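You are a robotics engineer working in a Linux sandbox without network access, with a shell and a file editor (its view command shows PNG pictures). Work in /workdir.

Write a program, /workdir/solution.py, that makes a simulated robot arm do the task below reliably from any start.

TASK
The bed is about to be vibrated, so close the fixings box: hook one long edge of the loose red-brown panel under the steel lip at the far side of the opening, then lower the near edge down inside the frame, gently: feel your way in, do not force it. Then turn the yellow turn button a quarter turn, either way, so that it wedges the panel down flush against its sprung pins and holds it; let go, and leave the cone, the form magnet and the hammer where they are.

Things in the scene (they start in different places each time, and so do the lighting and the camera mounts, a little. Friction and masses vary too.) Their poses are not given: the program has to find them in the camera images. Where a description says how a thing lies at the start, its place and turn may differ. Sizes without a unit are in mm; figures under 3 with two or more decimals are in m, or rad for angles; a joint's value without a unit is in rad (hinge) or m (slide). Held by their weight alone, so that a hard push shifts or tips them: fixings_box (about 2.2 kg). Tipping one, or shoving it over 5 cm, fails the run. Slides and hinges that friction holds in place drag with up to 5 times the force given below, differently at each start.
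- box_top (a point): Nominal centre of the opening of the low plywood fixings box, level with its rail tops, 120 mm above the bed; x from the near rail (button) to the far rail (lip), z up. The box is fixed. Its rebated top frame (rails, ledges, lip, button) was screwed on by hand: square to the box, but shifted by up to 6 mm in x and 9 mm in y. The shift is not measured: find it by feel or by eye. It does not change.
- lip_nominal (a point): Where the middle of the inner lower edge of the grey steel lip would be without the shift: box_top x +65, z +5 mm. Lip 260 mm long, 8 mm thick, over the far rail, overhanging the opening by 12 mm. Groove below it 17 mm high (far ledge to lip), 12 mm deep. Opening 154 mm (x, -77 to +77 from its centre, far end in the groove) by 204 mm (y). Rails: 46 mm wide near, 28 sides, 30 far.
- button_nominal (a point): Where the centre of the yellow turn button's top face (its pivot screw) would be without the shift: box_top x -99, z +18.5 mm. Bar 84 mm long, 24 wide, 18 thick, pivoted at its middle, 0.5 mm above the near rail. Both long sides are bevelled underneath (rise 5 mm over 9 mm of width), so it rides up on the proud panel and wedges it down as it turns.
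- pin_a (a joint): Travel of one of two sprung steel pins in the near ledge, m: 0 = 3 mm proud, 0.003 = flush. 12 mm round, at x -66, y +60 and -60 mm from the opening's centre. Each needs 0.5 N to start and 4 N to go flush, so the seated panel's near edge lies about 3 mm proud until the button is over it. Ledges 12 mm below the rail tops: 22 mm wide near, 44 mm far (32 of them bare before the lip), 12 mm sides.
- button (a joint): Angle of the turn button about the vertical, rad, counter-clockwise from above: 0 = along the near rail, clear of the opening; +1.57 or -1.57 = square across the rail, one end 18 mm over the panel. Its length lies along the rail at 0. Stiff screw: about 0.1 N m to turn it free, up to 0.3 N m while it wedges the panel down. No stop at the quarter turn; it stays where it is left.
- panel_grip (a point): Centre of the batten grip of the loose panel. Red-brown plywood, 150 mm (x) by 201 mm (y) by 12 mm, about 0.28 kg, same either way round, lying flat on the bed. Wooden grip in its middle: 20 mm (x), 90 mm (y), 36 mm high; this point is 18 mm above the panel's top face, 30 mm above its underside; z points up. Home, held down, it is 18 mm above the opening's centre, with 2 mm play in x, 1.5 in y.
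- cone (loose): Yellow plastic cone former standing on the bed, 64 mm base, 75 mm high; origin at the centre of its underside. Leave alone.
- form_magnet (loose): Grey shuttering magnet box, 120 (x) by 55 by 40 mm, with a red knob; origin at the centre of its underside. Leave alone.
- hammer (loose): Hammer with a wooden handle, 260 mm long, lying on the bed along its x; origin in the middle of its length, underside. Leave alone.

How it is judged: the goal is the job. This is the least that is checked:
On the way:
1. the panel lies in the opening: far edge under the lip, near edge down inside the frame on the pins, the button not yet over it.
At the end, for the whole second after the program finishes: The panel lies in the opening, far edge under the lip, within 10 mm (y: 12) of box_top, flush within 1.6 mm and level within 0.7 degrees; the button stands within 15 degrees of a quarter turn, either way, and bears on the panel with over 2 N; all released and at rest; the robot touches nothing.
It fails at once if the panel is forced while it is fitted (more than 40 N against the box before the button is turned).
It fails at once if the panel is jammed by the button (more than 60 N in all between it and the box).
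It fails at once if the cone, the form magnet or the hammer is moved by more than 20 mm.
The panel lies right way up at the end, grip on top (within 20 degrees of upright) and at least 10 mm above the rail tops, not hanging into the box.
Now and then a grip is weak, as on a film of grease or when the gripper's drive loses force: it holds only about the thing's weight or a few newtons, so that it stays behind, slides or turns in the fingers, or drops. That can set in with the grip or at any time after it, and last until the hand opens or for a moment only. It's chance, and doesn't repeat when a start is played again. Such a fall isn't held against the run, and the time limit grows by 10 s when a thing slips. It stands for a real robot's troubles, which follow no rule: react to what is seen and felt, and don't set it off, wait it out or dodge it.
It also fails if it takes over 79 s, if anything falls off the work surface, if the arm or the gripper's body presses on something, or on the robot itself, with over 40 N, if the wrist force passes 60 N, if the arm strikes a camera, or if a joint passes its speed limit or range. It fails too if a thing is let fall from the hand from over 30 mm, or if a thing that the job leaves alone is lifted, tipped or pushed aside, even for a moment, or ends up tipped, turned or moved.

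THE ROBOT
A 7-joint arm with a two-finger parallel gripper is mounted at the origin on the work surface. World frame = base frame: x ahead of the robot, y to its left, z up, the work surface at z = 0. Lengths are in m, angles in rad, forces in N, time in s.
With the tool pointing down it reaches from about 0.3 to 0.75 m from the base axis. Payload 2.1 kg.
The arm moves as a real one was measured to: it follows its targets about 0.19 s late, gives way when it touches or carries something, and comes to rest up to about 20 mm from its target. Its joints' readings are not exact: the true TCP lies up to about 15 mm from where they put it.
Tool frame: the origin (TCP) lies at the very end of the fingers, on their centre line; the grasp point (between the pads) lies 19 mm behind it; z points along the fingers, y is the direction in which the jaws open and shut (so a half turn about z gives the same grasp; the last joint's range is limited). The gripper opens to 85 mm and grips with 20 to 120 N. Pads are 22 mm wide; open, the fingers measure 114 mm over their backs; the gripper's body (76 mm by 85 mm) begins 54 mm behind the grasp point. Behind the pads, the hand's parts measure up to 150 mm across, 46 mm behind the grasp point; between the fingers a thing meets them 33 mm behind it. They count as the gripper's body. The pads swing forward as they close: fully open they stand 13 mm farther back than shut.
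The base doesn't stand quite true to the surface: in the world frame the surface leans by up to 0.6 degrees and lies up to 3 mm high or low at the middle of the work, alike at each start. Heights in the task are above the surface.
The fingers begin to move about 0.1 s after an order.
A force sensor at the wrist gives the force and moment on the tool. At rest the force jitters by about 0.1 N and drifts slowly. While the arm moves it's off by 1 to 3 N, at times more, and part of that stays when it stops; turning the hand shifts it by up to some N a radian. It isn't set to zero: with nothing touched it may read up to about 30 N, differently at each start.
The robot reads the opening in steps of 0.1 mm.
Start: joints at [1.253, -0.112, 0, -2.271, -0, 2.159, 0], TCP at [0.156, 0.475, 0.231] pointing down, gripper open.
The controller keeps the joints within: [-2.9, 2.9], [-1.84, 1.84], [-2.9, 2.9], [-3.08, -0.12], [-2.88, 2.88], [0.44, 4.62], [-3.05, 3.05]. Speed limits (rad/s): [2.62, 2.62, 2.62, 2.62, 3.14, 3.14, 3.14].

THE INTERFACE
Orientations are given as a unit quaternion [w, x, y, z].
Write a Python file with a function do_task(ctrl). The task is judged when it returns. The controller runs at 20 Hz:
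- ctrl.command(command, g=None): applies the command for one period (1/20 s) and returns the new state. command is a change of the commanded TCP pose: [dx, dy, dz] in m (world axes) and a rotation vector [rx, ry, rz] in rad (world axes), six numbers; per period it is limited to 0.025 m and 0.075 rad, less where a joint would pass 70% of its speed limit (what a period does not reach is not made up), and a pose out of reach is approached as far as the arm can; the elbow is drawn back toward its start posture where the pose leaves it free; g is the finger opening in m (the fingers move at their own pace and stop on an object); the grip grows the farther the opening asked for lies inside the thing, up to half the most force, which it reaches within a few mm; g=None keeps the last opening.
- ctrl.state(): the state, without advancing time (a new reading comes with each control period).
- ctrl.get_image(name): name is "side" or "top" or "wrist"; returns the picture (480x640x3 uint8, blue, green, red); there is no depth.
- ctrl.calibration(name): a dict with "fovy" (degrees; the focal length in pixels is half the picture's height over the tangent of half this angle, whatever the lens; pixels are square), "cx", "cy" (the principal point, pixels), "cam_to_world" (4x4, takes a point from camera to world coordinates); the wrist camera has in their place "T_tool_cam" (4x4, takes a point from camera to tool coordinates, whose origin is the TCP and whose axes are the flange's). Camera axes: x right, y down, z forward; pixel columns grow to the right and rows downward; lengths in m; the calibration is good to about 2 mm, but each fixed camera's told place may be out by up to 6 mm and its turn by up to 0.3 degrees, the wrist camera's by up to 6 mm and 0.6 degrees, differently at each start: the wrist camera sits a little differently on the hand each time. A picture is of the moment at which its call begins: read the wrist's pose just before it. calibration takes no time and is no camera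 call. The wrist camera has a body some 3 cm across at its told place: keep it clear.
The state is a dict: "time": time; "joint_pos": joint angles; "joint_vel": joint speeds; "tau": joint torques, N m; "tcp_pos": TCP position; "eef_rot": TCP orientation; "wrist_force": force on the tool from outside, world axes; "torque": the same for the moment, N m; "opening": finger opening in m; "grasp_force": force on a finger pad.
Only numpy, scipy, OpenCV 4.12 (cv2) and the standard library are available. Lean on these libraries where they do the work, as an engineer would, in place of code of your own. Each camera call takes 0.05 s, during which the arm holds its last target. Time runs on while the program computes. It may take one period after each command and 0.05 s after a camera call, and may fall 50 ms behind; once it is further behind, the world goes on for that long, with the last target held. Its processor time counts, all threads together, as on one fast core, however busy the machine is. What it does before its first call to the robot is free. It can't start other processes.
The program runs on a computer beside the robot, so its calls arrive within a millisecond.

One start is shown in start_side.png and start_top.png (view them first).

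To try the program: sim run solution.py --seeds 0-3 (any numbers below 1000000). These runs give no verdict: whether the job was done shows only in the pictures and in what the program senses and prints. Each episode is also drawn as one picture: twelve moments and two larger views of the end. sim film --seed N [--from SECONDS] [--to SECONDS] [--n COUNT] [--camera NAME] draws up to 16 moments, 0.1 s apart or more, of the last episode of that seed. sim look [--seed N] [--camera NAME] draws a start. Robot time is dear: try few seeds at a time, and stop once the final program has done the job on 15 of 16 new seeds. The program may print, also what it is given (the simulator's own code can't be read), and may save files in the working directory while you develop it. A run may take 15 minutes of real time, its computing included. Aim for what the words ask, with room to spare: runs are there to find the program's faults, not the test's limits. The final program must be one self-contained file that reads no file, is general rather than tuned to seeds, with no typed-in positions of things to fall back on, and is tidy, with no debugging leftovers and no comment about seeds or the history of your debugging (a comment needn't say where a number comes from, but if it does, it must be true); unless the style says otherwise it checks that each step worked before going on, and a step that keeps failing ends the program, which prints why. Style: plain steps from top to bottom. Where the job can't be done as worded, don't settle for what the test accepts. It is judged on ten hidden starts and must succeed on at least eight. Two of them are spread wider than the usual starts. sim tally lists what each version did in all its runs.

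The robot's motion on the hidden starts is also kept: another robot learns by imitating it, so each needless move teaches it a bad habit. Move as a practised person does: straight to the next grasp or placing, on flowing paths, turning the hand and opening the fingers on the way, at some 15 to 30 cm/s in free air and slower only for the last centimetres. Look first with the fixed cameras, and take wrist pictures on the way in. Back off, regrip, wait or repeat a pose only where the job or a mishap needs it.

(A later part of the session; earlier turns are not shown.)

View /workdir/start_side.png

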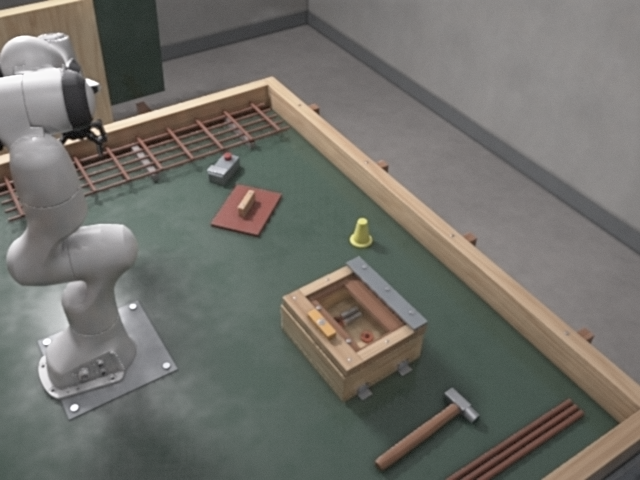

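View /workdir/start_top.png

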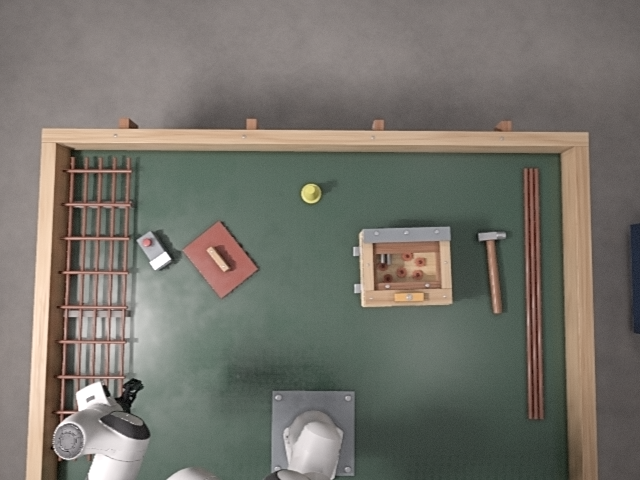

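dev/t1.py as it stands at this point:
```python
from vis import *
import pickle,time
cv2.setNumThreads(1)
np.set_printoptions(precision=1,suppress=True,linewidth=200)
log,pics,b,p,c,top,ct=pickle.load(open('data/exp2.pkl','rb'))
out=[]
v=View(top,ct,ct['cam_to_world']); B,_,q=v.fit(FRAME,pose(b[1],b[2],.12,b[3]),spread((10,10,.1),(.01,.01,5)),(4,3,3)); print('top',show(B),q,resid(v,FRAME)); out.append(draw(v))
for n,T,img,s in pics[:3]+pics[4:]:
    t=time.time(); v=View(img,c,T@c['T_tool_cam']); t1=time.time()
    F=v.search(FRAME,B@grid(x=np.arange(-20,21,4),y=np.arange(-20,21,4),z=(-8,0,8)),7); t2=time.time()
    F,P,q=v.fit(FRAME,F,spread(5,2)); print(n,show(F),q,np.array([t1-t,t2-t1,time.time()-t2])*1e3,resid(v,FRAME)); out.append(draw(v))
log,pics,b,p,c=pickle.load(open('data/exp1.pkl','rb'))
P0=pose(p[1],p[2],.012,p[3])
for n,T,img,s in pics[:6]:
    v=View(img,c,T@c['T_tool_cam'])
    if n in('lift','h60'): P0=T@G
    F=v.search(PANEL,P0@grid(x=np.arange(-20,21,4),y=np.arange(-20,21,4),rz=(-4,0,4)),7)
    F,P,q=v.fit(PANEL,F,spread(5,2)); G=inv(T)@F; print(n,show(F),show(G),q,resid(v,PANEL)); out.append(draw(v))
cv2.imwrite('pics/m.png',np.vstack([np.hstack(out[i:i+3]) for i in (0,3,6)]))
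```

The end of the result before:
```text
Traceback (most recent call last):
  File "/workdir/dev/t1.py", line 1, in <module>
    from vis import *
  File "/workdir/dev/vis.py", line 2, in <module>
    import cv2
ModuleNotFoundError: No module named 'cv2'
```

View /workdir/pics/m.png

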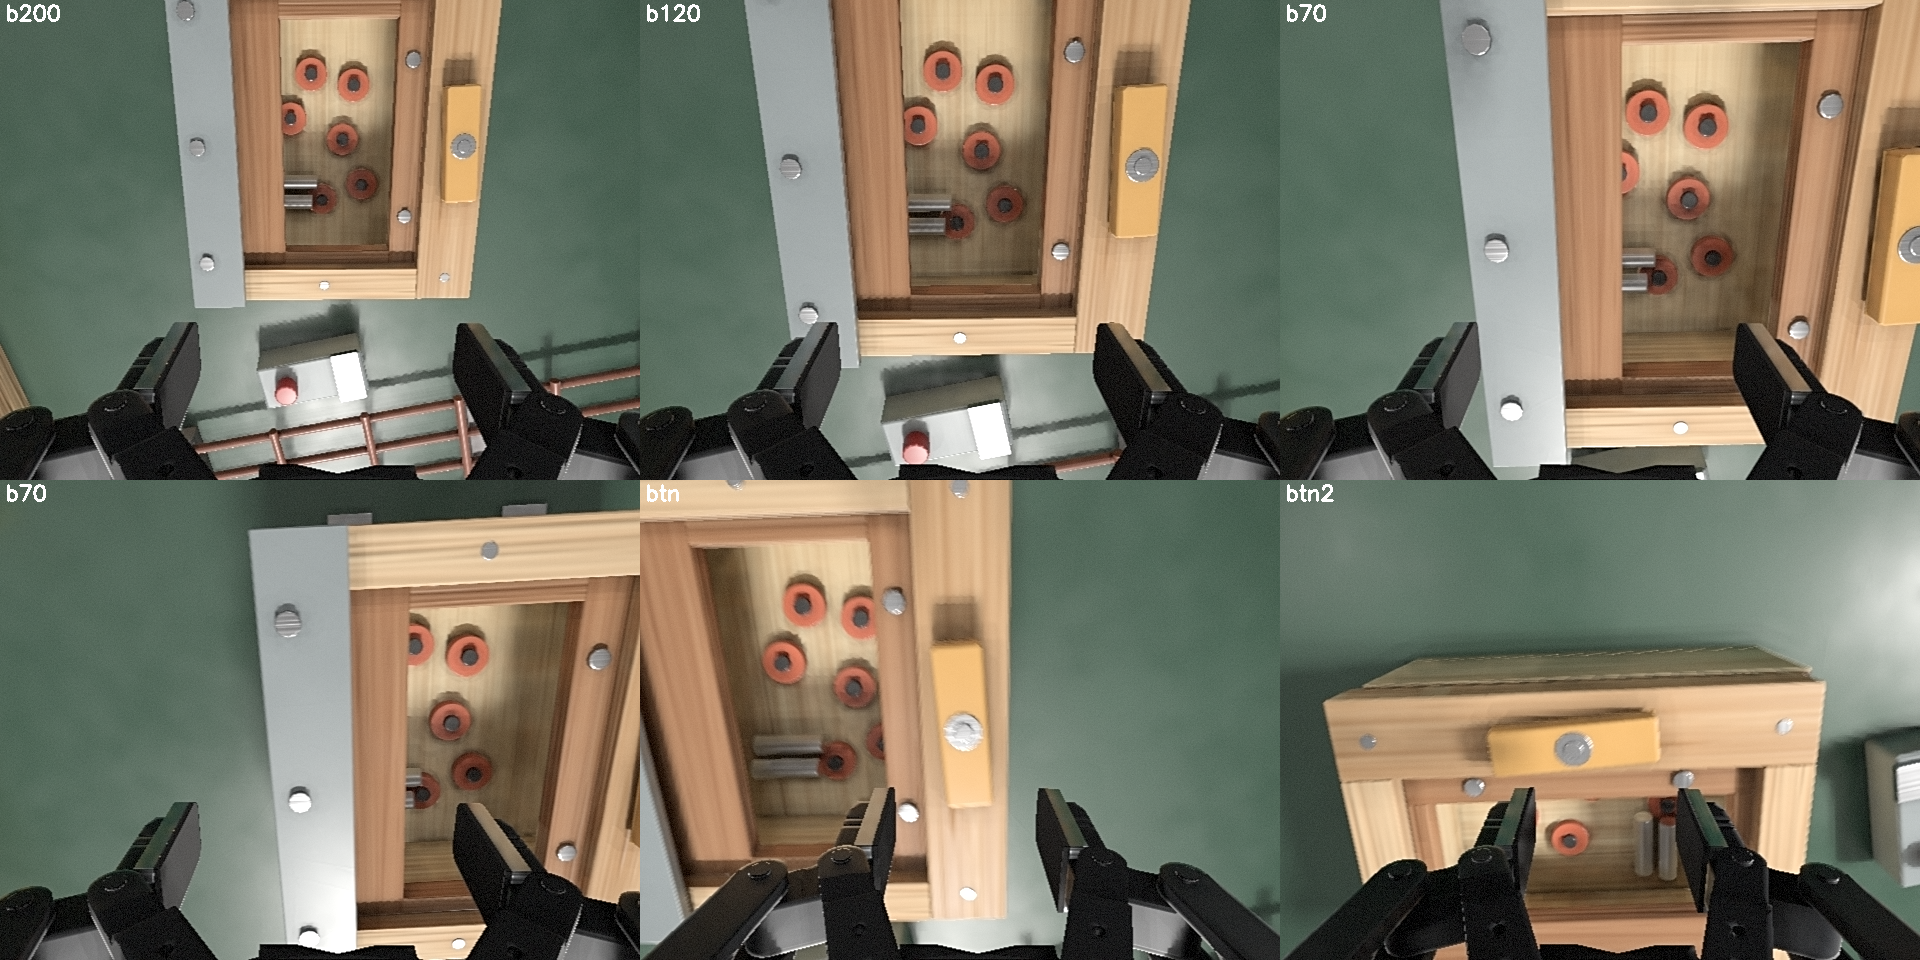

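```bash
cd /workdir; python3 dev/t1.py
```

View /workdir/pics/m.png

```text
top [490.7 269.6 120.  -12.1   0.    0. ] 0.967032967032967 0:50/50 -0.0 h0.25| 1:62/65 -1.2 h0.11| 2:8/10 -1.8 h0.10| 3:8/10 -0.8 h0.06| 4:65/65 -0.9 h0.18| 5:45/46 -1.3 h0.13| 6:34/34 0.2 h0.14| 7:34/34 -0.7 h0.24| 8:46/50 -0.1 h0.08|
b200 [492.3 260.3 123.4 -11.3   1.1  -0.5] 1.0 [11.8 15.   3. ] 0:49/49 0.0 h0.24| 1:53/53 0.1 h0.13| 4:55/55 -0.1 h0.20| 7:34/34 0.1 h0.23| 8:49/49 -0.3 h0.18|
b120 [489.6 249.4 123.2 -11.2   1.1  -0.4] 1.0 [ 4.3 14.1  2.9] 0:40/40 0.3 h0.25| 1:41/41 0.0 h0.14| 4:44/44 -0.0 h0.21| 8:41/41 0.1 h0.16|
b70 [490.6 263.7 122.  -11.1   0.4  -0.4] 1.0 [ 4.6 13.5  2.9] 0:30/30 -0.2 h0.22| 1:31/31 -0.2 h0.12| 4:9/9 -0.6 h0.19| 6:34/34 0.0 h0.19| 8:41/41 -0.1 h0.15|
btn [491.3 267.5 124.6 -11.1   1.1  -0.5] 0.956140350877193 [ 1.8 13.3  2.9] 0:21/21 0.1 h0.35| 4:33/33 -0.1 h0.17| 6:30/30 -0.0 h0.13| 8:25/30 -0.1 h0.08|
btn2 [477.3 267.3 118.9 -11.1  -1.    0.5] 0.4155844155844156 [ 2.5 14.3  3. ] 4:41/65 0.0 h0.12| 5:20/25 -0.0 h0.15| 6:3/8 -0.1 h0.13| 7:0/6 -3.1 h0.17|
p200 [527.3 135.3  19.8 -19.9  -0.2  -0.4] [  -9.3   18.4  189.9   85.5   -0.1 -179.9] 1.0 0:30/30 -0.1 h0.24| 2:31/31 -0.1 h0.21| 3:25/25 -0.0 h0.24|
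p100 [526.6 137.2  17.9 -19.7  -0.1  -0.3] [  -9.6   16.9   91.5   85.2    0.5 -179.3] 1.0 0:23/23 -0.1 h0.23| 2:24/24 -0.1 h0.19| 3:25/25 -0.0 h0.22|
p15 [525.7 138.8  15.7 -19.6   0.1  -0.8] [   1.9   15.8    8.8   85.1    0.4 -179.9] 1.0 0:19/19 -0.1 h0.19| 2:17/17 0.1 h0.19| 3:23/23 -0.0 h0.22|
grip [517.7 143.2  15.9 -22.1   0.   -0.5] [  1.4   4.6   9.7  87.5   0.3 179.8] 0.9836065573770492 0:17/18 0.1 h0.20| 2:18/18 -0.0 h0.21| 3:25/25 0.0 h0.22|
lift [517.8 147.5 170.6 -21.2  -0.    0.7] [  1.8   4.3  10.4  87.5   0.4 179.9] 1.0 0:18/18 0.0 h0.19| 2:18/18 0.0 h0.27| 3:25/25 0.0 h0.29|
h60 [ 549.6 -284.8  203.3   14.3   15.4    1.1] [  1.8   4.4  10.2  87.6   0.2 180. ] 0.9833333333333333 0:17/18 -0.0 h0.11| 2:17/17 0.1 h0.24| 3:25/25 0.0 h0.13|
```

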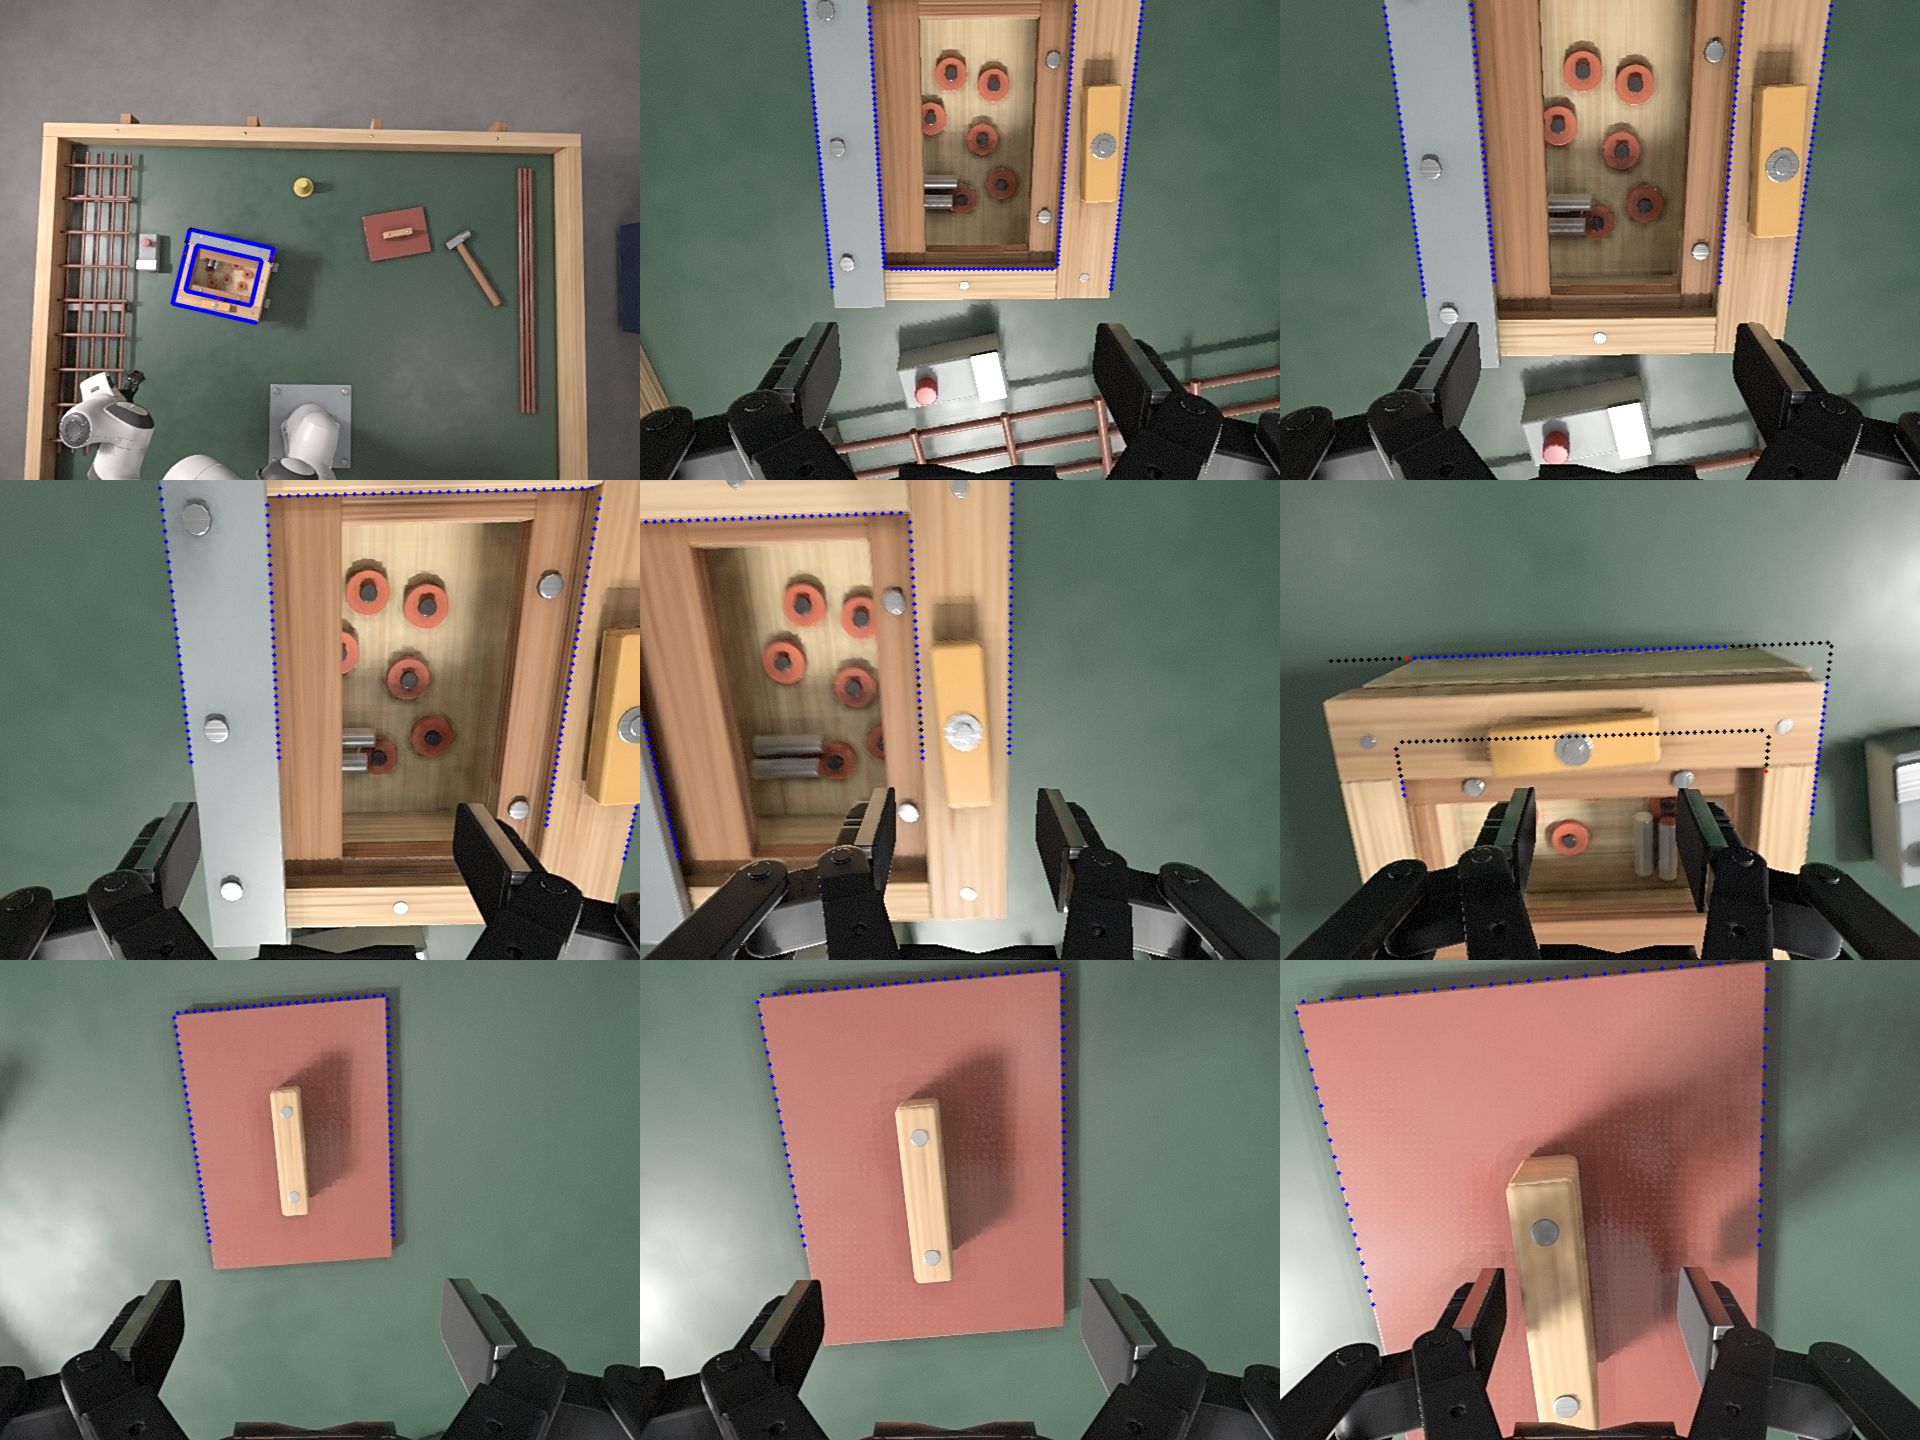

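```bash
cd /workdir; cat > solution.py <<'E'
"""Close the fixings box: hook the panel under the lip, lower it, turn the button.

Poses are 4x4 matrices in the robot's own (joint-reading) world frame. The panel and
the box's top frame are both followed with the wrist camera, so that calibration errors
cancel between them, and the arm gives way to force wherever it expects contact.

  frame   origin at the opening's centre, level with the rail tops; x toward the lip
  panel   origin in the middle of its top face; y along the batten
  button  origin in the middle of its top face; y along the bar
"""
import cv2
import numpy as np
from numpy.linalg import inv, norm
from scipy.spatial.transform import Rotation
from scipy.stats import qmc

cv2.setNumThreads(1)
MM, DEG = 1e-3, np.pi / 180


class Mishap(Exception):
    """A step did not work, but may be tried again."""


class GiveUp(Exception):
    """The job cannot go on."""


# ---------------------------------------------------------------- poses

def pose(x=0.0, y=0.0, z=0.0, yaw=0.0, tilt=0.0):
    """Pose from millimetres and degrees; a positive tilt lowers the +x side."""
    T = np.eye(4)
    T[:3, :3] = Rotation.from_euler("ZY", [yaw, tilt], degrees=True).as_matrix()
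    T[:3, 3] = np.array([x, y, z]) * MM
    return T


def describe(T):
    """x, y, z in millimetres and yaw, tilt, roll in degrees."""
    return np.r_[T[:3, 3] / MM, Rotation.from_matrix(T[:3, :3]).as_euler("ZYX", degrees=True)]


def to_pose(v):
    """Pose(s) from translation and rotation vector(s)."""
    T = np.zeros(v.shape[:-1] + (4, 4))
    T[..., :3, :3] = Rotation.from_rotvec(v[..., 3:]).as_matrix()
    T[..., :3, 3] = v[..., :3]
    T[..., 3, 3] = 1
    return T


def difference(A, B):
    """The translation and rotation vector, in world axes, that take B to A."""
    return np.r_[A[:3, 3] - B[:3, 3], Rotation.from_matrix(A[:3, :3] @ B[:3, :3].T).as_rotvec()]


def shifted(T, v):
    S = to_pose(v)
    S[:3, :3] = S[:3, :3] @ T[:3, :3]
    S[:3, 3] += T[:3, 3]
    return S


def at_height(T, z):
    return pose(z=z - T[2, 3] / MM) @ T


def spread(mm, deg):
    """Covariance of a pose, in its own axes, from standard deviations."""
    return np.diag(np.r_[np.broadcast_to(mm, 3) * MM, np.broadcast_to(deg, 3) * DEG] ** 2)


def limited(v, most):
    return v * min(1.0, most / (norm(v) + 1e-12))


# ---------------------------------------------------------------- the things (mm)

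RED, GREY, WARM, PALE, YELLOW = range(5)


class Outline:
    """Points along edges (start, end, hue); seen from above, the hue is on the left."""

    def __init__(self, edges, spacing):
        rows = []
        for a, b, hue in edges:
            a, b = np.array(a, float), np.array(b, float)
            count = round(norm(b - a) / spacing)
            rows += [np.r_[(a + (i + 0.5) / count * (b - a)) * MM, (b - a) / norm(b - a), hue]
                     for i in range(count)]
        rows = np.array(rows)
        self.points, self.along, self.hue = rows[:, :3], rows[:, 3:6], rows[:, 6].astype(int)


def block(xs, ys, zs):
    return np.array([(x, y, z) for x in xs for y in ys for z in zs]) * MM


PANEL_CORNERS = np.array([(75, -100.5, 0), (75, 100.5, 0), (-75, 100.5, 0), (-75, -100.5, 0)])
PANEL = Outline([(PANEL_CORNERS[i - 1], PANEL_CORNERS[i], RED) for i in range(4)], 6)
FRAME = Outline([
    ((65, 100, 5), (65, -100, 5), GREY),        # lip: inner edge, outer edge, both ends
    ((107, -130, 13), (107, 130, 13), GREY),
    ((65, -130, 13), (107, -130, 13), GREY),
    ((107, 130, 13), (65, 130, 13), GREY),
    ((-123, 130, 0), (-123, -130, 0), WARM),    # near rail: outer edge
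    ((63, -102, 0), (-75, -102, 0), PALE),      # side rails: inner edges
    ((63, -102, 0), (30, -102, 0), PALE),       # (counted twice where the panel goes in)
    ((-75, 102, 0), (63, 102, 0), PALE),
], 4)
BUTTON = Outline([((12, -41, 0), (12, 41, 0), YELLOW), ((-12, 41, 0), (-12, -41, 0), YELLOW)], 2.5)
PANEL_BLOCK = block((-76, 76), (-101.5, 101.5), (0, -12))
LIP_BLOCK = block((63, 107), (-130, 130), (5, 13))
BUTTON_BLOCK = block((-14, 14), (-44, 44), (0, -18))

BED_COLOUR = (75, 90, 65)
BOX_PLAN = [((-123, -130), (107, 130), (140, 172, 200)), ((-77, -102), (77, 102), (85, 100, 140)),
            ((-55, -90), (33, 90), (85, 110, 135)), ((65, -130), (107, 130), (155, 150, 148)),
            ((-111, -42), (-87, 42), (100, 175, 230))]
PANEL_PLAN = [((-75, -100), (75, 100), (85, 85, 155)), ((-10, -45), (10, 45), (130, 160, 195))]

BOX_HEIGHT, PANEL_THICKNESS = 120, 12
PIVOT = pose(-99, 0, 18.5)
FAR_EDGE = pose(75, 0, -PANEL_THICKNESS)        # the panel's leading lower edge
HAND_DOWN = np.array([[0, 1, 0, 0], [1, 0, 0, 0], [0, 0, -1, 0], [0, 0, 0, 1.0]])   # jaws along x
GRASP = pose(0, -14, 14) @ HAND_DOWN            # off centre, so that the camera sees past the panel
BUTTON_GRASP = pose(z=-12.5) @ HAND_DOWN
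OPEN, SHUT = 0.05, 0.0
HOOK_TILT = 17


# ---------------------------------------------------------------- seeing

HAND_IN_VIEW = np.array([(0, 400), (80, 370), (140, 300), (230, 280), (410, 280), (500, 300),
                         (560, 370), (640, 400), (640, 480), (0, 480)])
LOG = np.log(np.arange(256, dtype=np.float32) + 12)
SAMPLES = qmc.MultivariateNormalQMC(np.zeros(6), seed=0).random(512)
SAMPLES[0] = 0


class View:
    """One picture, the camera's pose, and the fitting of outlines to it."""

    def __init__(self, image, calibration, camera):
        f = image.shape[0] / 2 / np.tan(calibration["fovy"] * DEG / 2)
        self.K = np.array([[f, 0, calibration["cx"]], [0, f, calibration["cy"]], [0, 0, 1]])
        self.camera = camera
        self.image = cv2.GaussianBlur(image, (3, 3), 0)
        b, g, r = cv2.split(cv2.LUT(self.image, LOG))
        rg, gb = r - g, g - b                   # colour ratios, which shadows hardly change
        self.hues = np.stack([rg - 0.7 * gb, -cv2.magnitude(rg, gb), rg, -1.5 * np.abs(rg - 0.1), gb])
        self.open_view = np.zeros(image.shape[:2], np.uint8)
        self.open_view[1:-1, 1:-1] = 1
        if "T_tool_cam" in calibration:
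            cv2.fillPoly(self.open_view, [HAND_IN_VIEW], 0)

    def project(self, T, points):
        M = self.K @ (inv(self.camera) @ T)[..., :3, :]
        q = points @ np.swapaxes(M[..., :3], -1, -2) + M[..., None, :, 3]
        return q[..., :2] / np.maximum(q[..., 2:], 0.01)

    def edges(self, T, outline):
        """The outline's pixels and their unit normals toward the named hue."""
        at = self.project(T, outline.points)
        d = self.project(T, outline.points + MM * outline.along) - at
        return at, d[..., ::-1] * (1, -1) / (np.hypot(d[..., :1], d[..., 1:]) + 1e-9)

    def read(self, pixels, hue, clear):
        u = np.clip(pixels[..., 0] + 0.5, 0, clear.shape[1] - 1).astype(int)
        v = np.clip(pixels[..., 1] + 0.5, 0, clear.shape[0] - 1).astype(int)
        return np.where(clear[v, u], self.hues[hue, v, u], np.nan)

    def locate(self, outline, guess, cov, behind=(), reach=12):
        """Update a pose and its covariance; `behind` lists (pose, block) that may hide it.

        Also returns the share of the visible outline that lies on matching edges.
        """
        clear = self.open_view.copy()
        for T, corners in behind:
            cv2.fillConvexPoly(clear, cv2.convexHull(self.project(T, corners).astype(np.int32)), 0)

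        # Start from the best of many likely poses.
        poses = guess @ to_pose(SAMPLES @ np.linalg.cholesky(cov).T)
        at, inward = self.edges(poses, outline)
        side = 0.7 * reach * inward
        contrast = self.read(at + side, outline.hue, clear) - self.read(at - side, outline.hue, clear)
        score = np.nansum(np.clip(contrast, -0.1, 0.2) - 0.05, axis=1) - 0.1 * (SAMPLES ** 2).sum(1)
        T = poses[score.argmax()]

        # Pull it on to the edges by robust least squares, weighed against the guess.
        info = inv(cov)
        for r in (reach, max(reach // 2, 3), max(reach // 3, 2)):
            at, inward = self.edges(T, outline)
            offset, found, visible = self.find_edges(at, inward, outline.hue, clear, r)
            nudged = self.project(T @ to_pose(1e-5 * np.eye(6)), outline.points)
            J = ((nudged - at) * inward).sum(-1).T / 1e-5
            drift, move = difference(inv(guess) @ T, np.eye(4)), np.zeros(6)
            for scale in (2 * r, r, r / 2):
                weight = found / (1 + ((offset - J @ move) / scale) ** 2) ** 2 / 4
                H = J.T * weight @ J + info
                move = np.linalg.solve(H, J.T * weight @ offset - info @ drift)
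            T = T @ to_pose(move)
        matched = found & (np.abs(offset - J @ move) < 2)
        return T, inv(H), matched.sum() / max(visible.sum(), 20)

    def find_edges(self, at, inward, hue, clear, reach):
        """Along each normal: pick the edge by its hue, then place it by the sharper brightness."""
        s = np.arange(-reach - 3, reach + 4)
        pixels = (at[:, None] + s[:, None] * inward[:, None]).astype(np.float32)
        line = self.read(pixels, hue[:, None], clear)
        rise = (line[:, 6:] + line[:, 5:-1] - line[:, 1:-5] - line[:, :-6]) / 2
        visible = np.isfinite(rise[:, reach])
        rise = np.nan_to_num(rise)
        colour = cv2.remap(self.image, pixels, None, cv2.INTER_LINEAR).astype(np.float32)
        sharp = ((colour[:, 2:] - colour[:, :-2]) ** 2).sum(-1)
        sharp *= np.abs(s[1:-1] - s[3:-3][rise.argmax(1), None]) <= 2
        sharp = sharp ** 2 + 1e-9
        return sharp @ s[1:-1] / sharp.sum(1), visible & (rise.max(1) > 0.07), visible

    def match_plan(self, plan, height, yaws):
        """Coarse pose of a flat-lying thing, by template matching in a view from straight above."""
        cell, corner, size, half = 6, np.array([200, -650]), (115, 215), 25

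        def features(picture):
            return cv2.cvtColor(picture, cv2.COLOR_BGR2LAB) * np.float32([0.25, 1, 1])

        plane = pose(*corner, height)[:, [0, 1, 3]] * (cell * MM, cell * MM, 1)
        above = features(cv2.warpPerspective(self.image, self.K @ inv(self.camera)[:3] @ plane, size,
                                             flags=cv2.INTER_LINEAR | cv2.WARP_INVERSE_MAP))
        template = np.full((2 * half + 1, 2 * half + 1, 3), BED_COLOUR, np.uint8)
        for low, high, colour in plan:
            cv2.rectangle(template, [round(v / cell) + half for v in low],
                          [round(v / cell) + half for v in high], colour, -1)
        matches = []
        for yaw in yaws:
            turned = cv2.warpAffine(features(template), cv2.getRotationMatrix2D((half, half), -yaw, 1),
                                    template.shape[:2], borderMode=cv2.BORDER_REPLICATE)
            _, score, _, place = cv2.minMaxLoc(cv2.matchTemplate(above, turned, cv2.TM_CCOEFF_NORMED))
            matches.append((score, *(corner + cell * np.add(place, half)), yaw))
        score, x, y, yaw = max(matches)
        return pose(x, y, height, yaw), score

    def panel_candidates(self):
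        """Poses, however tilted, that would explain the largest red patch."""
        red = cv2.morphologyEx((self.hues[RED] > 0.25) * self.open_view, cv2.MORPH_OPEN, np.ones((9, 9)))
        patches = cv2.findContours(red, cv2.RETR_EXTERNAL, cv2.CHAIN_APPROX_SIMPLE)[0]
        patches = [cv2.convexHull(p) for p in patches if cv2.contourArea(p) > 3000]
        if not patches:
            return []
        quad = cv2.approxPolyN(max(patches, key=cv2.contourArea), 4).reshape(4, 2).astype(float)
        if cv2.contourArea(quad.astype(np.float32), oriented=True) > 0:
            quad = quad[::-1]
        fits = []
        for first in (0, 1):
            _, turns, places, errors = cv2.solvePnPGeneric(
                PANEL_CORNERS * MM, np.roll(quad, first, axis=0), self.K, None, flags=cv2.SOLVEPNP_IPPE)
            fits += [(e.item(), self.camera @ to_pose(np.r_[p.ravel(), r.ravel()]))
                     for r, p, e in zip(turns, places, errors)]
        return [T for _, T in sorted(fits, key=lambda fit: fit[0])]

    def sideways_error(self, tool_cam):
        """How far the wrist camera sits from its told place along the jaws, from the black fingers."""
        black = self.image[335:360, 100:550].max(-1) < 45
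        black = black[black[:, :210].any(1) & black[:, 240:].any(1)]
        if len(black) < 10:
            return 0.0
        middle = 100 + np.median(black.argmax(1) + black.shape[1] - 1 - black[:, ::-1].argmax(1)) / 2
        tips = inv(tool_cam) @ (0, 0, -0.015, 1)
        return np.clip((middle - self.K[0, 2]) * tips[2] / self.K[0, 0] - tips[0], -0.007, 0.007)


# ---------------------------------------------------------------- moving

FAST, NEAR, FEEL = 0.28, 0.12, 0.04     # m/s
LEVER = np.repeat([1.0, 0.2], 3)        # a turn of 1 rad counts as 0.2 m
ACCELERATION = 0.9
SAG = 0.007                             # of the arm under the panel's weight


class Arm:
    """Leads a smooth target toward a goal and makes the soft, sticky arm follow it."""

    def __init__(self, ctrl):
        self.ctrl = ctrl
        self.calibration = ctrl.calibration("wrist")
        self.tool_cam = np.array(self.calibration["T_tool_cam"])
        self.sense()
        self.target = self.expected = self.commanded = self.previous = self.tcp
        self.velocity, self.trim = np.zeros(6), np.zeros(6)
        self.last_step = self.last_look = self.time
        self.fingers = None
        self.tare(yielding=False)

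    def sense(self):
        state = self.ctrl.state()
        self.time, self.opening, self.squeeze = state["time"], state["opening"], state["grasp_force"]
        self.tcp = np.eye(4)
        self.tcp[:3, :3] = Rotation.from_quat(state["eef_rot"], scalar_first=True).as_matrix()
        self.tcp[:3, 3] = state["tcp_pos"]
        self.wrench = np.r_[state["wrist_force"], state["torque"]]

    def tare(self, yielding):
        """Take the present wrist reading as 'nothing touched'."""
        self.zero, self.load, self.yielding = self.wrench, np.zeros(6), yielding

    def view(self):
        self.sense()
        self.last_look = self.time
        return View(self.ctrl.get_image("wrist"), self.calibration, self.tcp @ self.tool_cam)

    def step(self, goal, speed):
        self.sense()
        dt = np.clip(self.time - self.last_step, 0.05, 0.1)
        self.last_step = self.time
        to_go = difference(goal, self.target) * LEVER
        wanted = limited(to_go / 0.12, min(speed, np.sqrt(1.3 * ACCELERATION * norm(to_go))))
        self.velocity += limited(wanted - self.velocity, ACCELERATION * dt)

        # The error is taken against where the lagging arm should be by now.
        self.expected = shifted(self.expected, difference(self.target, self.expected) * dt / (0.16 + dt))
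        error = difference(self.expected, self.tcp)
        self.target = shifted(self.target, self.velocity / LEVER * dt)
        give = np.zeros(6)
        if self.yielding:       # beyond 2 N, a spring of 1 N/mm
            give[:3] = (self.load[:3] - np.clip(self.load[:3], -2, 2)) / 1000
        self.trim += 3.0 * dt * (error + give)
        change = difference(shifted(self.target, self.trim + 0.5 * error), self.commanded)
        change = np.r_[limited(change[:3], 0.0245), limited(change[3:], 0.074)]
        self.commanded = shifted(self.commanded, change)
        self.ctrl.command(change, self.fingers)
        self.sense()
        self.load += 0.6 * (self.wrench - self.zero - self.load)

    def move(self, goal, speed, passing=None, until=None, watch=None, every=0.2, patience=6.0):
        """Head for goal(), which watch(view) may revise; False if that runs out of time.

        Ends `passing` mm short of the goal without stopping, or else when until() holds.
        """
        deadline = self.time + patience
        while self.time < deadline:
            if watch and self.time - self.last_look > every - 0.01:
                watch(self.view())
            self.step(goal(), speed)
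            if norm(self.load[:3]) > 25:
                raise Mishap("the hand ran into something")
            if passing and norm(difference(goal(), self.target) * LEVER) < passing * MM:
                return True
            if until and until():
                return True
        return False

    def off(self, goal):
        """Distance of the hand from a pose, mm."""
        return norm(difference(goal, self.tcp) * LEVER) / MM

    def grip(self, width):
        """Close the fingers; True if they hold something about `width` mm wide firmly."""
        self.fingers, here = SHUT, self.target
        self.move(lambda: here, FEEL, until=lambda: self.squeeze > 40, patience=1.0)
        return self.squeeze > 20 and abs(self.opening / MM - width) < 4

    def release(self):
        """Stop pressing and open the fingers."""
        self.fingers, here = OPEN, self.tcp
        self.trim[:3] -= limited(-self.load[:3], 12) / 600
        if not self.move(lambda: here, FEEL, until=lambda: self.opening > OPEN - 0.015, patience=2.0):
            raise GiveUp("the fingers do not open")
        self.yielding = False


# ---------------------------------------------------------------- what is known

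IN_HAND = spread((0.5, 2, 2), (1.5, 0.4, 0.5))


class Scene:
    """The poses of the frame, the panel and the button, kept up to date from pictures."""

    def __init__(self, arm):
        self.arm = arm
        calibration = arm.ctrl.calibration("top")
        view = View(arm.ctrl.get_image("top"), calibration, np.array(calibration["cam_to_world"]))
        frame, frame_score = view.match_plan(BOX_PLAN, BOX_HEIGHT, range(-60, 61, 5))
        panel, panel_score = view.match_plan(PANEL_PLAN, PANEL_THICKNESS, range(-90, 90, 10))
        if min(frame_score, panel_score) < 0.45:
            raise GiveUp("the top camera does not show both the box and the panel")
        flat = spread((4, 4, 0.1), (0.01, 0.01, 3))
        self.frame = view.locate(FRAME, frame, flat, reach=3)[0]
        self.panel = view.locate(PANEL, panel, flat, reach=3)[0]
        button = view.locate(BUTTON, self.frame @ PIVOT, spread((1, 1, 0.1), (0.01, 0.01, 10)), reach=3)[0]
        self.turn = describe(inv(self.frame) @ button)[3]
        self.frame_cov = spread((7, 7, 5), (0.8, 0.8, 1))
        self.panel_cov = spread((12, 12, 7), (1, 1, 2))
        self.frame_seen = self.panel_seen = self.button_seen = False
        self.rest = self.panel      # a free place on the bed
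        self.grip = None            # the panel's pose in the hand, while it is held

    def panel_now(self):
        return self.panel if self.grip is None else self.arm.tcp @ self.grip

    def edge(self):
        """The panel's far lower edge in the frame: x, y, z (mm), yaw, tilt, roll (degrees)."""
        return describe(inv(self.frame) @ self.panel_now() @ FAR_EDGE)

    def hand_for(self, x, y, z, tilt):
        """The hand pose that puts the panel's far lower edge there."""
        return self.frame @ pose(x, y, z, tilt=tilt) @ inv(self.grip @ FAR_EDGE)

    def button(self):
        return self.frame @ PIVOT @ pose(yaw=self.turn)

    def hooked(self):
        x, y, z, yaw, _, _ = self.edge()
        return 30 < x < 85 and abs(y) < 6 and z < -6 and abs(yaw) < 5

    def seated(self):
        x, _, _, _, tilt, roll = self.edge()
        return self.hooked() and x > 70 and abs(tilt) < 3 and abs(roll) < 2

    def over_panel(self):
        return [(self.frame, LIP_BLOCK), (self.button(), BUTTON_BLOCK)] if self.hooked() else []

    def see_panel(self, view):
        cov = self.panel_cov + spread(1.5, 0.4)
        panel, cov, share = view.locate(PANEL, self.panel, cov, self.over_panel())
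        if share > 0.6:
            self.panel, self.panel_cov, self.panel_seen = panel, cov, True

    def see_grip(self, view):
        """Follow the panel in the fingers; a large shift is a mishap."""
        for cov in (IN_HAND, spread((1, 8, 8), (12, 1, 2))):
            panel, _, share = view.locate(PANEL, self.panel_now(), cov, self.over_panel())
            if share > 0.6:
                self.grip = inv(self.arm.tcp) @ panel
                break
        _, along, depth, _, tilt, roll = describe(inv(self.grip) @ inv(HAND_DOWN))
        if self.arm.opening < 15 * MM or share <= 0.6:
            raise Mishap("the panel has slipped from the grip")
        if depth > 21 or not -30 < along < -4 or max(abs(tilt), abs(roll)) > 6:
            raise Mishap("the panel has shifted in the fingers")

    def see_frame(self, view):
        cov = self.frame_cov + spread(0.8, 0.15)
        frame, cov, share = view.locate(FRAME, self.frame, cov, [(self.panel_now(), PANEL_BLOCK)])
        if share > 0.6:
            self.frame, self.frame_cov = frame, cov
            self.frame_seen = np.sqrt(np.diag(cov)[:2]).max() < 2.5 * MM

    def see_both(self, view):
        self.see_grip(view)
        if norm(difference(self.panel_now(), self.frame)[:2]) < 0.1:
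            self.see_frame(view)

    def see_button(self, view, doubt=5):
        button, _, share = view.locate(BUTTON, self.button(), spread((1.5, 0.5, 0.5), (0.2, 0.2, doubt)))
        if share > 0.6:
            self.turn, self.button_seen = describe(inv(self.frame) @ button)[3], True


# ---------------------------------------------------------------- the steps

def pick_up_panel(arm, scene):
    """Go to the batten, correcting by the wrist camera on the way down, and grip it."""
    def cost(panel):
        yaw, now, last = (describe(T)[3] for T in (panel @ GRASP, arm.tcp, scene.frame @ GRASP))
        wrist = np.degrees(np.arctan2(panel[1, 3], panel[0, 3])) - yaw
        return abs(yaw - now) + abs(last - yaw) + 1000 * (abs(wrist) > 160)

    if not scene.hooked():
        scene.panel = min(scene.panel, scene.panel @ pose(yaw=180), key=cost)

    def above(height):
        return scene.panel @ pose(z=height) @ GRASP

    def watch(view):
        if norm(difference(above(0), arm.tcp)[:2]) < 0.12:
            scene.see_panel(view)

    arm.fingers, scene.panel_seen = OPEN, False
    if norm(difference(above(0), arm.tcp)[:2]) > 0.04:
        arm.move(lambda: at_height(above(50), 195), FAST, passing=55)
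    arm.move(lambda: above(45), FAST, passing=20, watch=watch)
    if not scene.panel_seen:
        watch(arm.view())
    if not scene.panel_seen:
        raise Mishap("the panel is not where it was expected")
    arm.tare(yielding=True)
    if not arm.move(lambda: above(0), NEAR, until=lambda: arm.off(above(0)) < 3, watch=watch, patience=3):
        raise Mishap("the fingers cannot reach the batten")
    if not arm.grip(20):
        raise Mishap("the grip on the batten is not firm")
    panel, _, share = arm.view().locate(PANEL, scene.panel, spread((4, 2, 1), (0.5, 0.5, 2)), scene.over_panel())
    scene.panel = panel if share > 0.6 else scene.panel
    scene.grip = inv(arm.tcp) @ scene.panel
    arm.trim[2] += SAG


def carry_to_box(arm, scene):
    """Lift the panel clear of the box and bring it over the opening, far edge tilted down."""
    arm.yielding = False
    top = at_height(arm.target, max(scene.frame[2, 3] / MM + 85, arm.target[2, 3] / MM + 50))
    arm.move(lambda: top, FAST, passing=42, watch=scene.see_grip, every=0.3)
    arm.move(lambda: scene.hand_for(45, -5, 45, 8), FAST, passing=22, watch=scene.see_both)
    arm.move(lambda: scene.hand_for(44, -3, 22, HOOK_TILT - 2), NEAR, passing=8, watch=scene.see_both, every=0.15)
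    if not scene.frame_seen and not arm.move(lambda: scene.hand_for(35, -20, 30, HOOK_TILT), FEEL, patience=2,
                                             until=lambda: scene.frame_seen, watch=scene.see_both):
        raise Mishap("the wrist camera does not find the opening")


def land_on_ledge(arm, scene):
    """Lower the far edge between the side rails on to the bare ledge; returns its y there."""
    def lined_up():
        x, y, z, yaw, _, _ = scene.edge()
        return abs(x - 49) < 5 and abs(y) < 1.2 and z < 12 and abs(yaw) < 0.8

    def landed():
        return scene.edge()[2] < -9.5 or (scene.hooked() and arm.load[2] > 2.5)

    arm.move(lambda: scene.hand_for(49, 0, 5, HOOK_TILT), NEAR / 2, until=lined_up,
             watch=scene.see_both, every=0.15, patience=2)
    arm.tare(yielding=True)
    arm.move(lambda: scene.hand_for(51, 0, -15, HOOK_TILT), FEEL, until=lambda: landed() or arm.load[2] > 4,
             watch=scene.see_both, patience=2)
    if landed():
        return 0.0

    # A corner has met a side rail: the moment tells which, so slide away from it until it drops in.
    away = -np.sign(scene.frame[:3, 0] @ arm.load[3:])
    for y in (6 * away, -6 * away):
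        if arm.move(lambda: scene.hand_for(51, y, -10, HOOK_TILT), FEEL / 2, until=scene.hooked,
                    watch=scene.see_both, patience=2):
            return scene.edge()[1]
    raise Mishap("the far edge does not go down between the rails")


def hook_and_lower(arm, scene, y):
    """Slide the far edge along the ledge into the groove, then swing the near edge down."""
    def at_back():
        x = scene.edge()[0]
        return x > 73 or (x > 69 and scene.frame[:3, 0] @ arm.load[:3] < -4)

    def down():
        tilt = scene.edge()[4]
        return scene.seated() and (tilt < 1.5 or arm.load[2] > 7)

    tilt = min(HOOK_TILT - 1, scene.edge()[4])
    if not arm.move(lambda: scene.hand_for(76, y, -13.5, tilt), FEEL, until=at_back,
                    watch=scene.see_both, patience=3):
        raise Mishap("the far edge does not go under the lip")
    arm.move(lambda: scene.hand_for(76.5, y, -13, 0), 1.5 * FEEL, until=down, watch=scene.see_both, patience=3)
    if not scene.seated():
        raise Mishap("the near edge does not go down inside the frame")


def let_go_of_panel(arm, scene):
    """Open the fingers and raise them clear of the batten."""
    scene.panel, scene.panel_cov, scene.panel_seen = scene.panel_now(), spread(1.5, 1), False
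    if scene.grip is not None:
        arm.trim[2] -= SAG
    scene.grip = None
    arm.release()
    clear = arm.tcp @ pose(z=-48)
    arm.move(lambda: clear, FAST, passing=18)
    view = arm.view()
    scene.see_panel(view)
    if scene.hooked():
        scene.see_frame(view)


def set_panel_down(arm, scene):
    """After a mishap: put the panel, if it is still held, where it is supported."""
    if scene.grip is None or arm.opening < 15 * MM:
        return
    x, y, z = scene.edge()[:3]
    if 20 < x < 85 and abs(y) < 15 and z < 8:
        return

    def hand(height):
        return scene.rest @ pose(z=height) @ inv(scene.grip)

    if norm(difference(hand(0), arm.tcp)[:2]) > 0.03:
        height = scene.frame[2, 3] / MM + 85
        up = at_height(arm.target, height)
        arm.move(lambda: up, FAST, passing=25)
        arm.move(lambda: at_height(hand(0), height), FAST, passing=20)
    arm.yielding = True
    arm.move(lambda: hand(-3), NEAR, until=lambda: arm.load[2] > 8 or arm.off(hand(-3)) < 4, patience=3)


def find_panel_again(arm, scene):
    """Look down from higher up for a panel that has fallen."""
    centre = scene.panel[:3, 3]
    for _ in range(3):
        up = at_height(arm.target, max(230, arm.target[2, 3] / MM))
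        arm.move(lambda: up, FAST, passing=40)
        look = pose(*centre[:2] / MM, 340, describe(scene.frame)[3]) @ pose(y=25) @ HAND_DOWN
        arm.move(lambda: look, FAST, until=lambda: arm.off(look) < 10)
        view = arm.view()
        candidates = view.panel_candidates()
        fits = [view.locate(PANEL, T, spread(4, 3), reach=8) for T in candidates]
        fits = [fit for fit in fits if fit[2] > 0.6 and fit[0][2, 3] > -0.01]
        if fits:
            panel = max(fits, key=lambda fit: fit[2])[0]
            batten = view.read(view.project(panel, block([0], (-15, 0, 15), [36])), RED, view.open_view)
            if panel[2, 2] < 0.5 or np.all(batten > 0.25):
                raise GiveUp("the panel has fallen so that its batten cannot be gripped")
            if panel[:3, 0] @ scene.frame[:3, 0] < 0:
                panel = panel @ pose(yaw=180)
            scene.panel, scene.panel_cov = panel, spread(4, 2)
            return
        centre = candidates[0][:3, 3] if candidates else (centre + scene.rest[:3, 3]) / 2
    raise GiveUp("the panel cannot be found again")


def fit_panel(arm, scene):
    """Seat the panel in the opening and let go of it."""
    for _ in range(4):
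        try:
            pick_up_panel(arm, scene)
            if scene.hooked():
                y = scene.edge()[1]
            else:
                if scene.panel[2, 3] < 0.03:
                    scene.rest = scene.panel
                carry_to_box(arm, scene)
                y = land_on_ledge(arm, scene)
            hook_and_lower(arm, scene, y)
        except Mishap as mishap:
            print(f"{arm.time:.1f} s: {mishap}")
            set_panel_down(arm, scene)
        let_go_of_panel(arm, scene)
        if not scene.panel_seen:
            find_panel_again(arm, scene)
        if scene.seated():
            return
    raise GiveUp("the panel could not be seated in four tries")


def turn_button(arm, scene):
    """Grip the button across its width, turn it clockwise square across the rail, let go, look."""
    def above(height):
        return scene.button() @ pose(z=height) @ BUTTON_GRASP

    def watch(view):
        if scene.turn > -45:
            scene.see_frame(view)
        if norm(difference(above(0), arm.tcp)[:2]) < 0.04:
            scene.see_button(view)

    for _ in range(4):
        arm.move(lambda: above(52), FAST, passing=22, watch=watch, every=0.15)
        arm.move(lambda: above(22), NEAR, passing=12, watch=watch, every=0.15)
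        arm.tare(yielding=True)
        arm.move(lambda: above(0), NEAR / 2, until=lambda: arm.off(above(0)) < 2.5 or arm.load[2] > 4,
                 watch=watch, patience=2)
        if arm.load[2] > 4:
            arm.target = pose(z=3) @ arm.tcp
        if arm.grip(24):
            hold = inv(scene.button()) @ arm.target
            turned = scene.frame @ PIVOT @ pose(yaw=-92) @ hold

            def angle():
                return describe(inv(scene.frame) @ arm.tcp @ inv(hold))[3]

            arm.move(lambda: turned, 0.2, until=lambda: angle() < -89, patience=4)
            scene.turn = angle()
        arm.release()
        clear = arm.tcp @ pose(z=-60)
        arm.move(lambda: clear, FAST, until=lambda: arm.off(clear) < 8)
        scene.button_seen = False
        view = arm.view()
        for doubt in (5, 30):
            if not scene.button_seen:
                scene.see_button(view, doubt)
        if scene.button_seen and abs(scene.turn + 90) < 8:
            return
        print(f"{arm.time:.1f} s: the button is not yet square across the rail")
    raise GiveUp("the button could not be turned in four tries")


def do_task(ctrl):
    arm = Arm(ctrl)
    try:
        scene = Scene(arm)
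        arm.tool_cam = pose(y=arm.view().sideways_error(arm.tool_cam) / MM) @ arm.tool_cam
        fit_panel(arm, scene)
        turn_button(arm, scene)
        print(f"{arm.time:.1f} s: panel seated, button at {scene.turn:.0f} degrees")
    except (GiveUp, Mishap) as reason:
        print(f"{arm.time:.1f} s: stopped, because {reason}")
E
cat > dev/run.py <<'E'
import sys,pickle,time,os; sys.path.insert(0,'/workdir')
import numpy as np, solution as S
np.set_printoptions(precision=1,suppress=True,linewidth=200)
L=dict(steps=[],fits=[],imgs=[],marks=[]); G={}
def wrap(obj,name,after=None,before=None):
    f=getattr(obj,name)
    def g(*a,**k):
        if before: before(*a,**k)
        r=f(*a,**k)
        if after: after(r,*a,**k)
        return r
    setattr(obj,name,g)
def st(r,arm,goal,speed):
    sc=G.get('scene')
    L['steps'].append(dict(t=arm.time,tcp=arm.tcp,target=arm.target,exp=arm.expected,load=arm.load.copy(),trim=arm.trim.copy(),op=arm.opening,sq=arm.squeeze,ph=G.get('ph'),q=arm.ctrl.state()['joint_pos'],frame=sc.frame,panel=sc.panel_now(),grip=sc.grip,turn=sc.turn,goal=goal))
wrap(S.Arm,'step',st)
def sc(r,s,arm): G['scene']=s
wrap(S.Scene,'__init__',sc)
def vi(r,v,image,cal,cam): v.idx=len(L['imgs']); L['imgs'].append((image,cal,cam,G['ctrl'].state()['time']))
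wrap(S.View,'__init__',vi)
def lo(r,v,o,guess,cov,behind=(),reach=12): L['fits'].append(dict(i=v.idx,o={id(S.PANEL):'PANEL',id(S.FRAME):'FRAME',id(S.BUTTON):'BUTTON'}[id(o)],guess=guess,cov=cov,behind=behind,reach=reach,r=r,ph=G.get('ph')))
wrap(S.View,'locate',lo)
for n in 'pick_up_panel carry_to_box land_on_ledge hook_and_lower let_go_of_panel set_panel_down find_panel_again turn_button'.split():
    def b(arm,scene,*a,n=n): G['ph']=n; L['marks'].append('%s %.1f'%(n[:5],arm.time))
    wrap(S,n,before=b)
def do_task(ctrl,hook=None):
    G['ctrl']=ctrl
    try: S.do_task(hook(ctrl) if hook else ctrl)
    finally:
        print(' | '.join(L['marks']))
        name='/workdir/data/run_%d.pkl'%(time.time_ns()//1000%10**10)
        print(name); pickle.dump(L,open(name,'wb'))
E
cat > dev/show.py <<'E'
import sys,pickle,glob,os; sys.path.insert(0,'/workdir')
import numpy as np, cv2, solution as S
np.set_printoptions(precision=1,suppress=True,linewidth=220,sign=' ')
def load(k):
    return pickle.load(open(glob.glob('/workdir/data/run_*%s.pkl'%k)[0] if k!='last' else max(glob.glob('/workdir/data/run_*'),key=os.path.getmtime),'rb'))
def f(a,p=1): return ' '.join('%6.*f'%(p,x) for x in a)
if __name__=='__main__':
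    L=load(sys.argv[1]); mode=sys.argv[2]; t0,t1=float(sys.argv[3]),float(sys.argv[4]); n=int(sys.argv[5]) if len(sys.argv)>5 else 2
    if mode=='s':
        for s in [s for s in L['steps'] if t0<=s['t']<=t1][::n]:
            e=S.describe(S.inv(s['frame'])@s['panel']@S.FAR_EDGE) if s['grip'] is not None else S.describe(S.inv(s['frame'] if s['ph'] in('turn_button','let_go_of_panel') else s['panel'])@s['tcp']@S.HAND_DOWN)
            R=s['frame'][:3,:3].T; err=S.difference(s['tcp'],s['exp'])
            print('%5.2f %s|%s |err %s|F %s %s| %.1f %.0f'%(s['t'],s['ph'][:4],f(e),f(R@err[:3]*1e3),f(R@s['load'][:3]),f(R@s['load'][3:],2),s['op']*1e3,s['sq']))
    if mode in 'fi':
        out={}
        for x in L['fits']:
            img,cal,cam,t=L['imgs'][x['i']]
            if not t0<=t<=t1: continue
            T,cov,sh=x['r']
            if mode=='f': print('%5.2f %s %6s %.2f'%(t,(x['ph'] or 'top ')[:4],x['o'],sh),f(S.describe(T)),'| d',f(S.describe(S.inv(x['guess'])@T)),'| sd',f(np.sqrt(np.diag(cov))[:3]*1e3))
            im=out.setdefault(x['i'],img.copy()); v=S.View(img,cal,cam)
            for p in v.project(T,getattr(S,x['o']).points):
                if abs(p).max()<2000: cv2.circle(im,tuple(np.round(p*16).astype(int)),20,dict(PANEL=(255,255,0),FRAME=(255,0,0),BUTTON=(255,0,255))[x['o']] if sh>.6 else (0,0,255),-1,cv2.LINE_AA,4)
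            cv2.putText(im,'%.2f'%t,(280,470),0,.7,(255,255,255),2)
        if mode=='i':
            I=list(out.values())[::n][:9]; I+=[I[0]*0]*(-len(I)%3)
            cv2.imwrite('/workdir/pics/m.png',np.vstack([np.hstack(I[i:i+3]) for i in range(0,len(I),3)]))
E
sim run dev/run.py --seeds 1; python3 dev/show.py last s 0 30 2;  python3 dev/show.py last f 0 30
```

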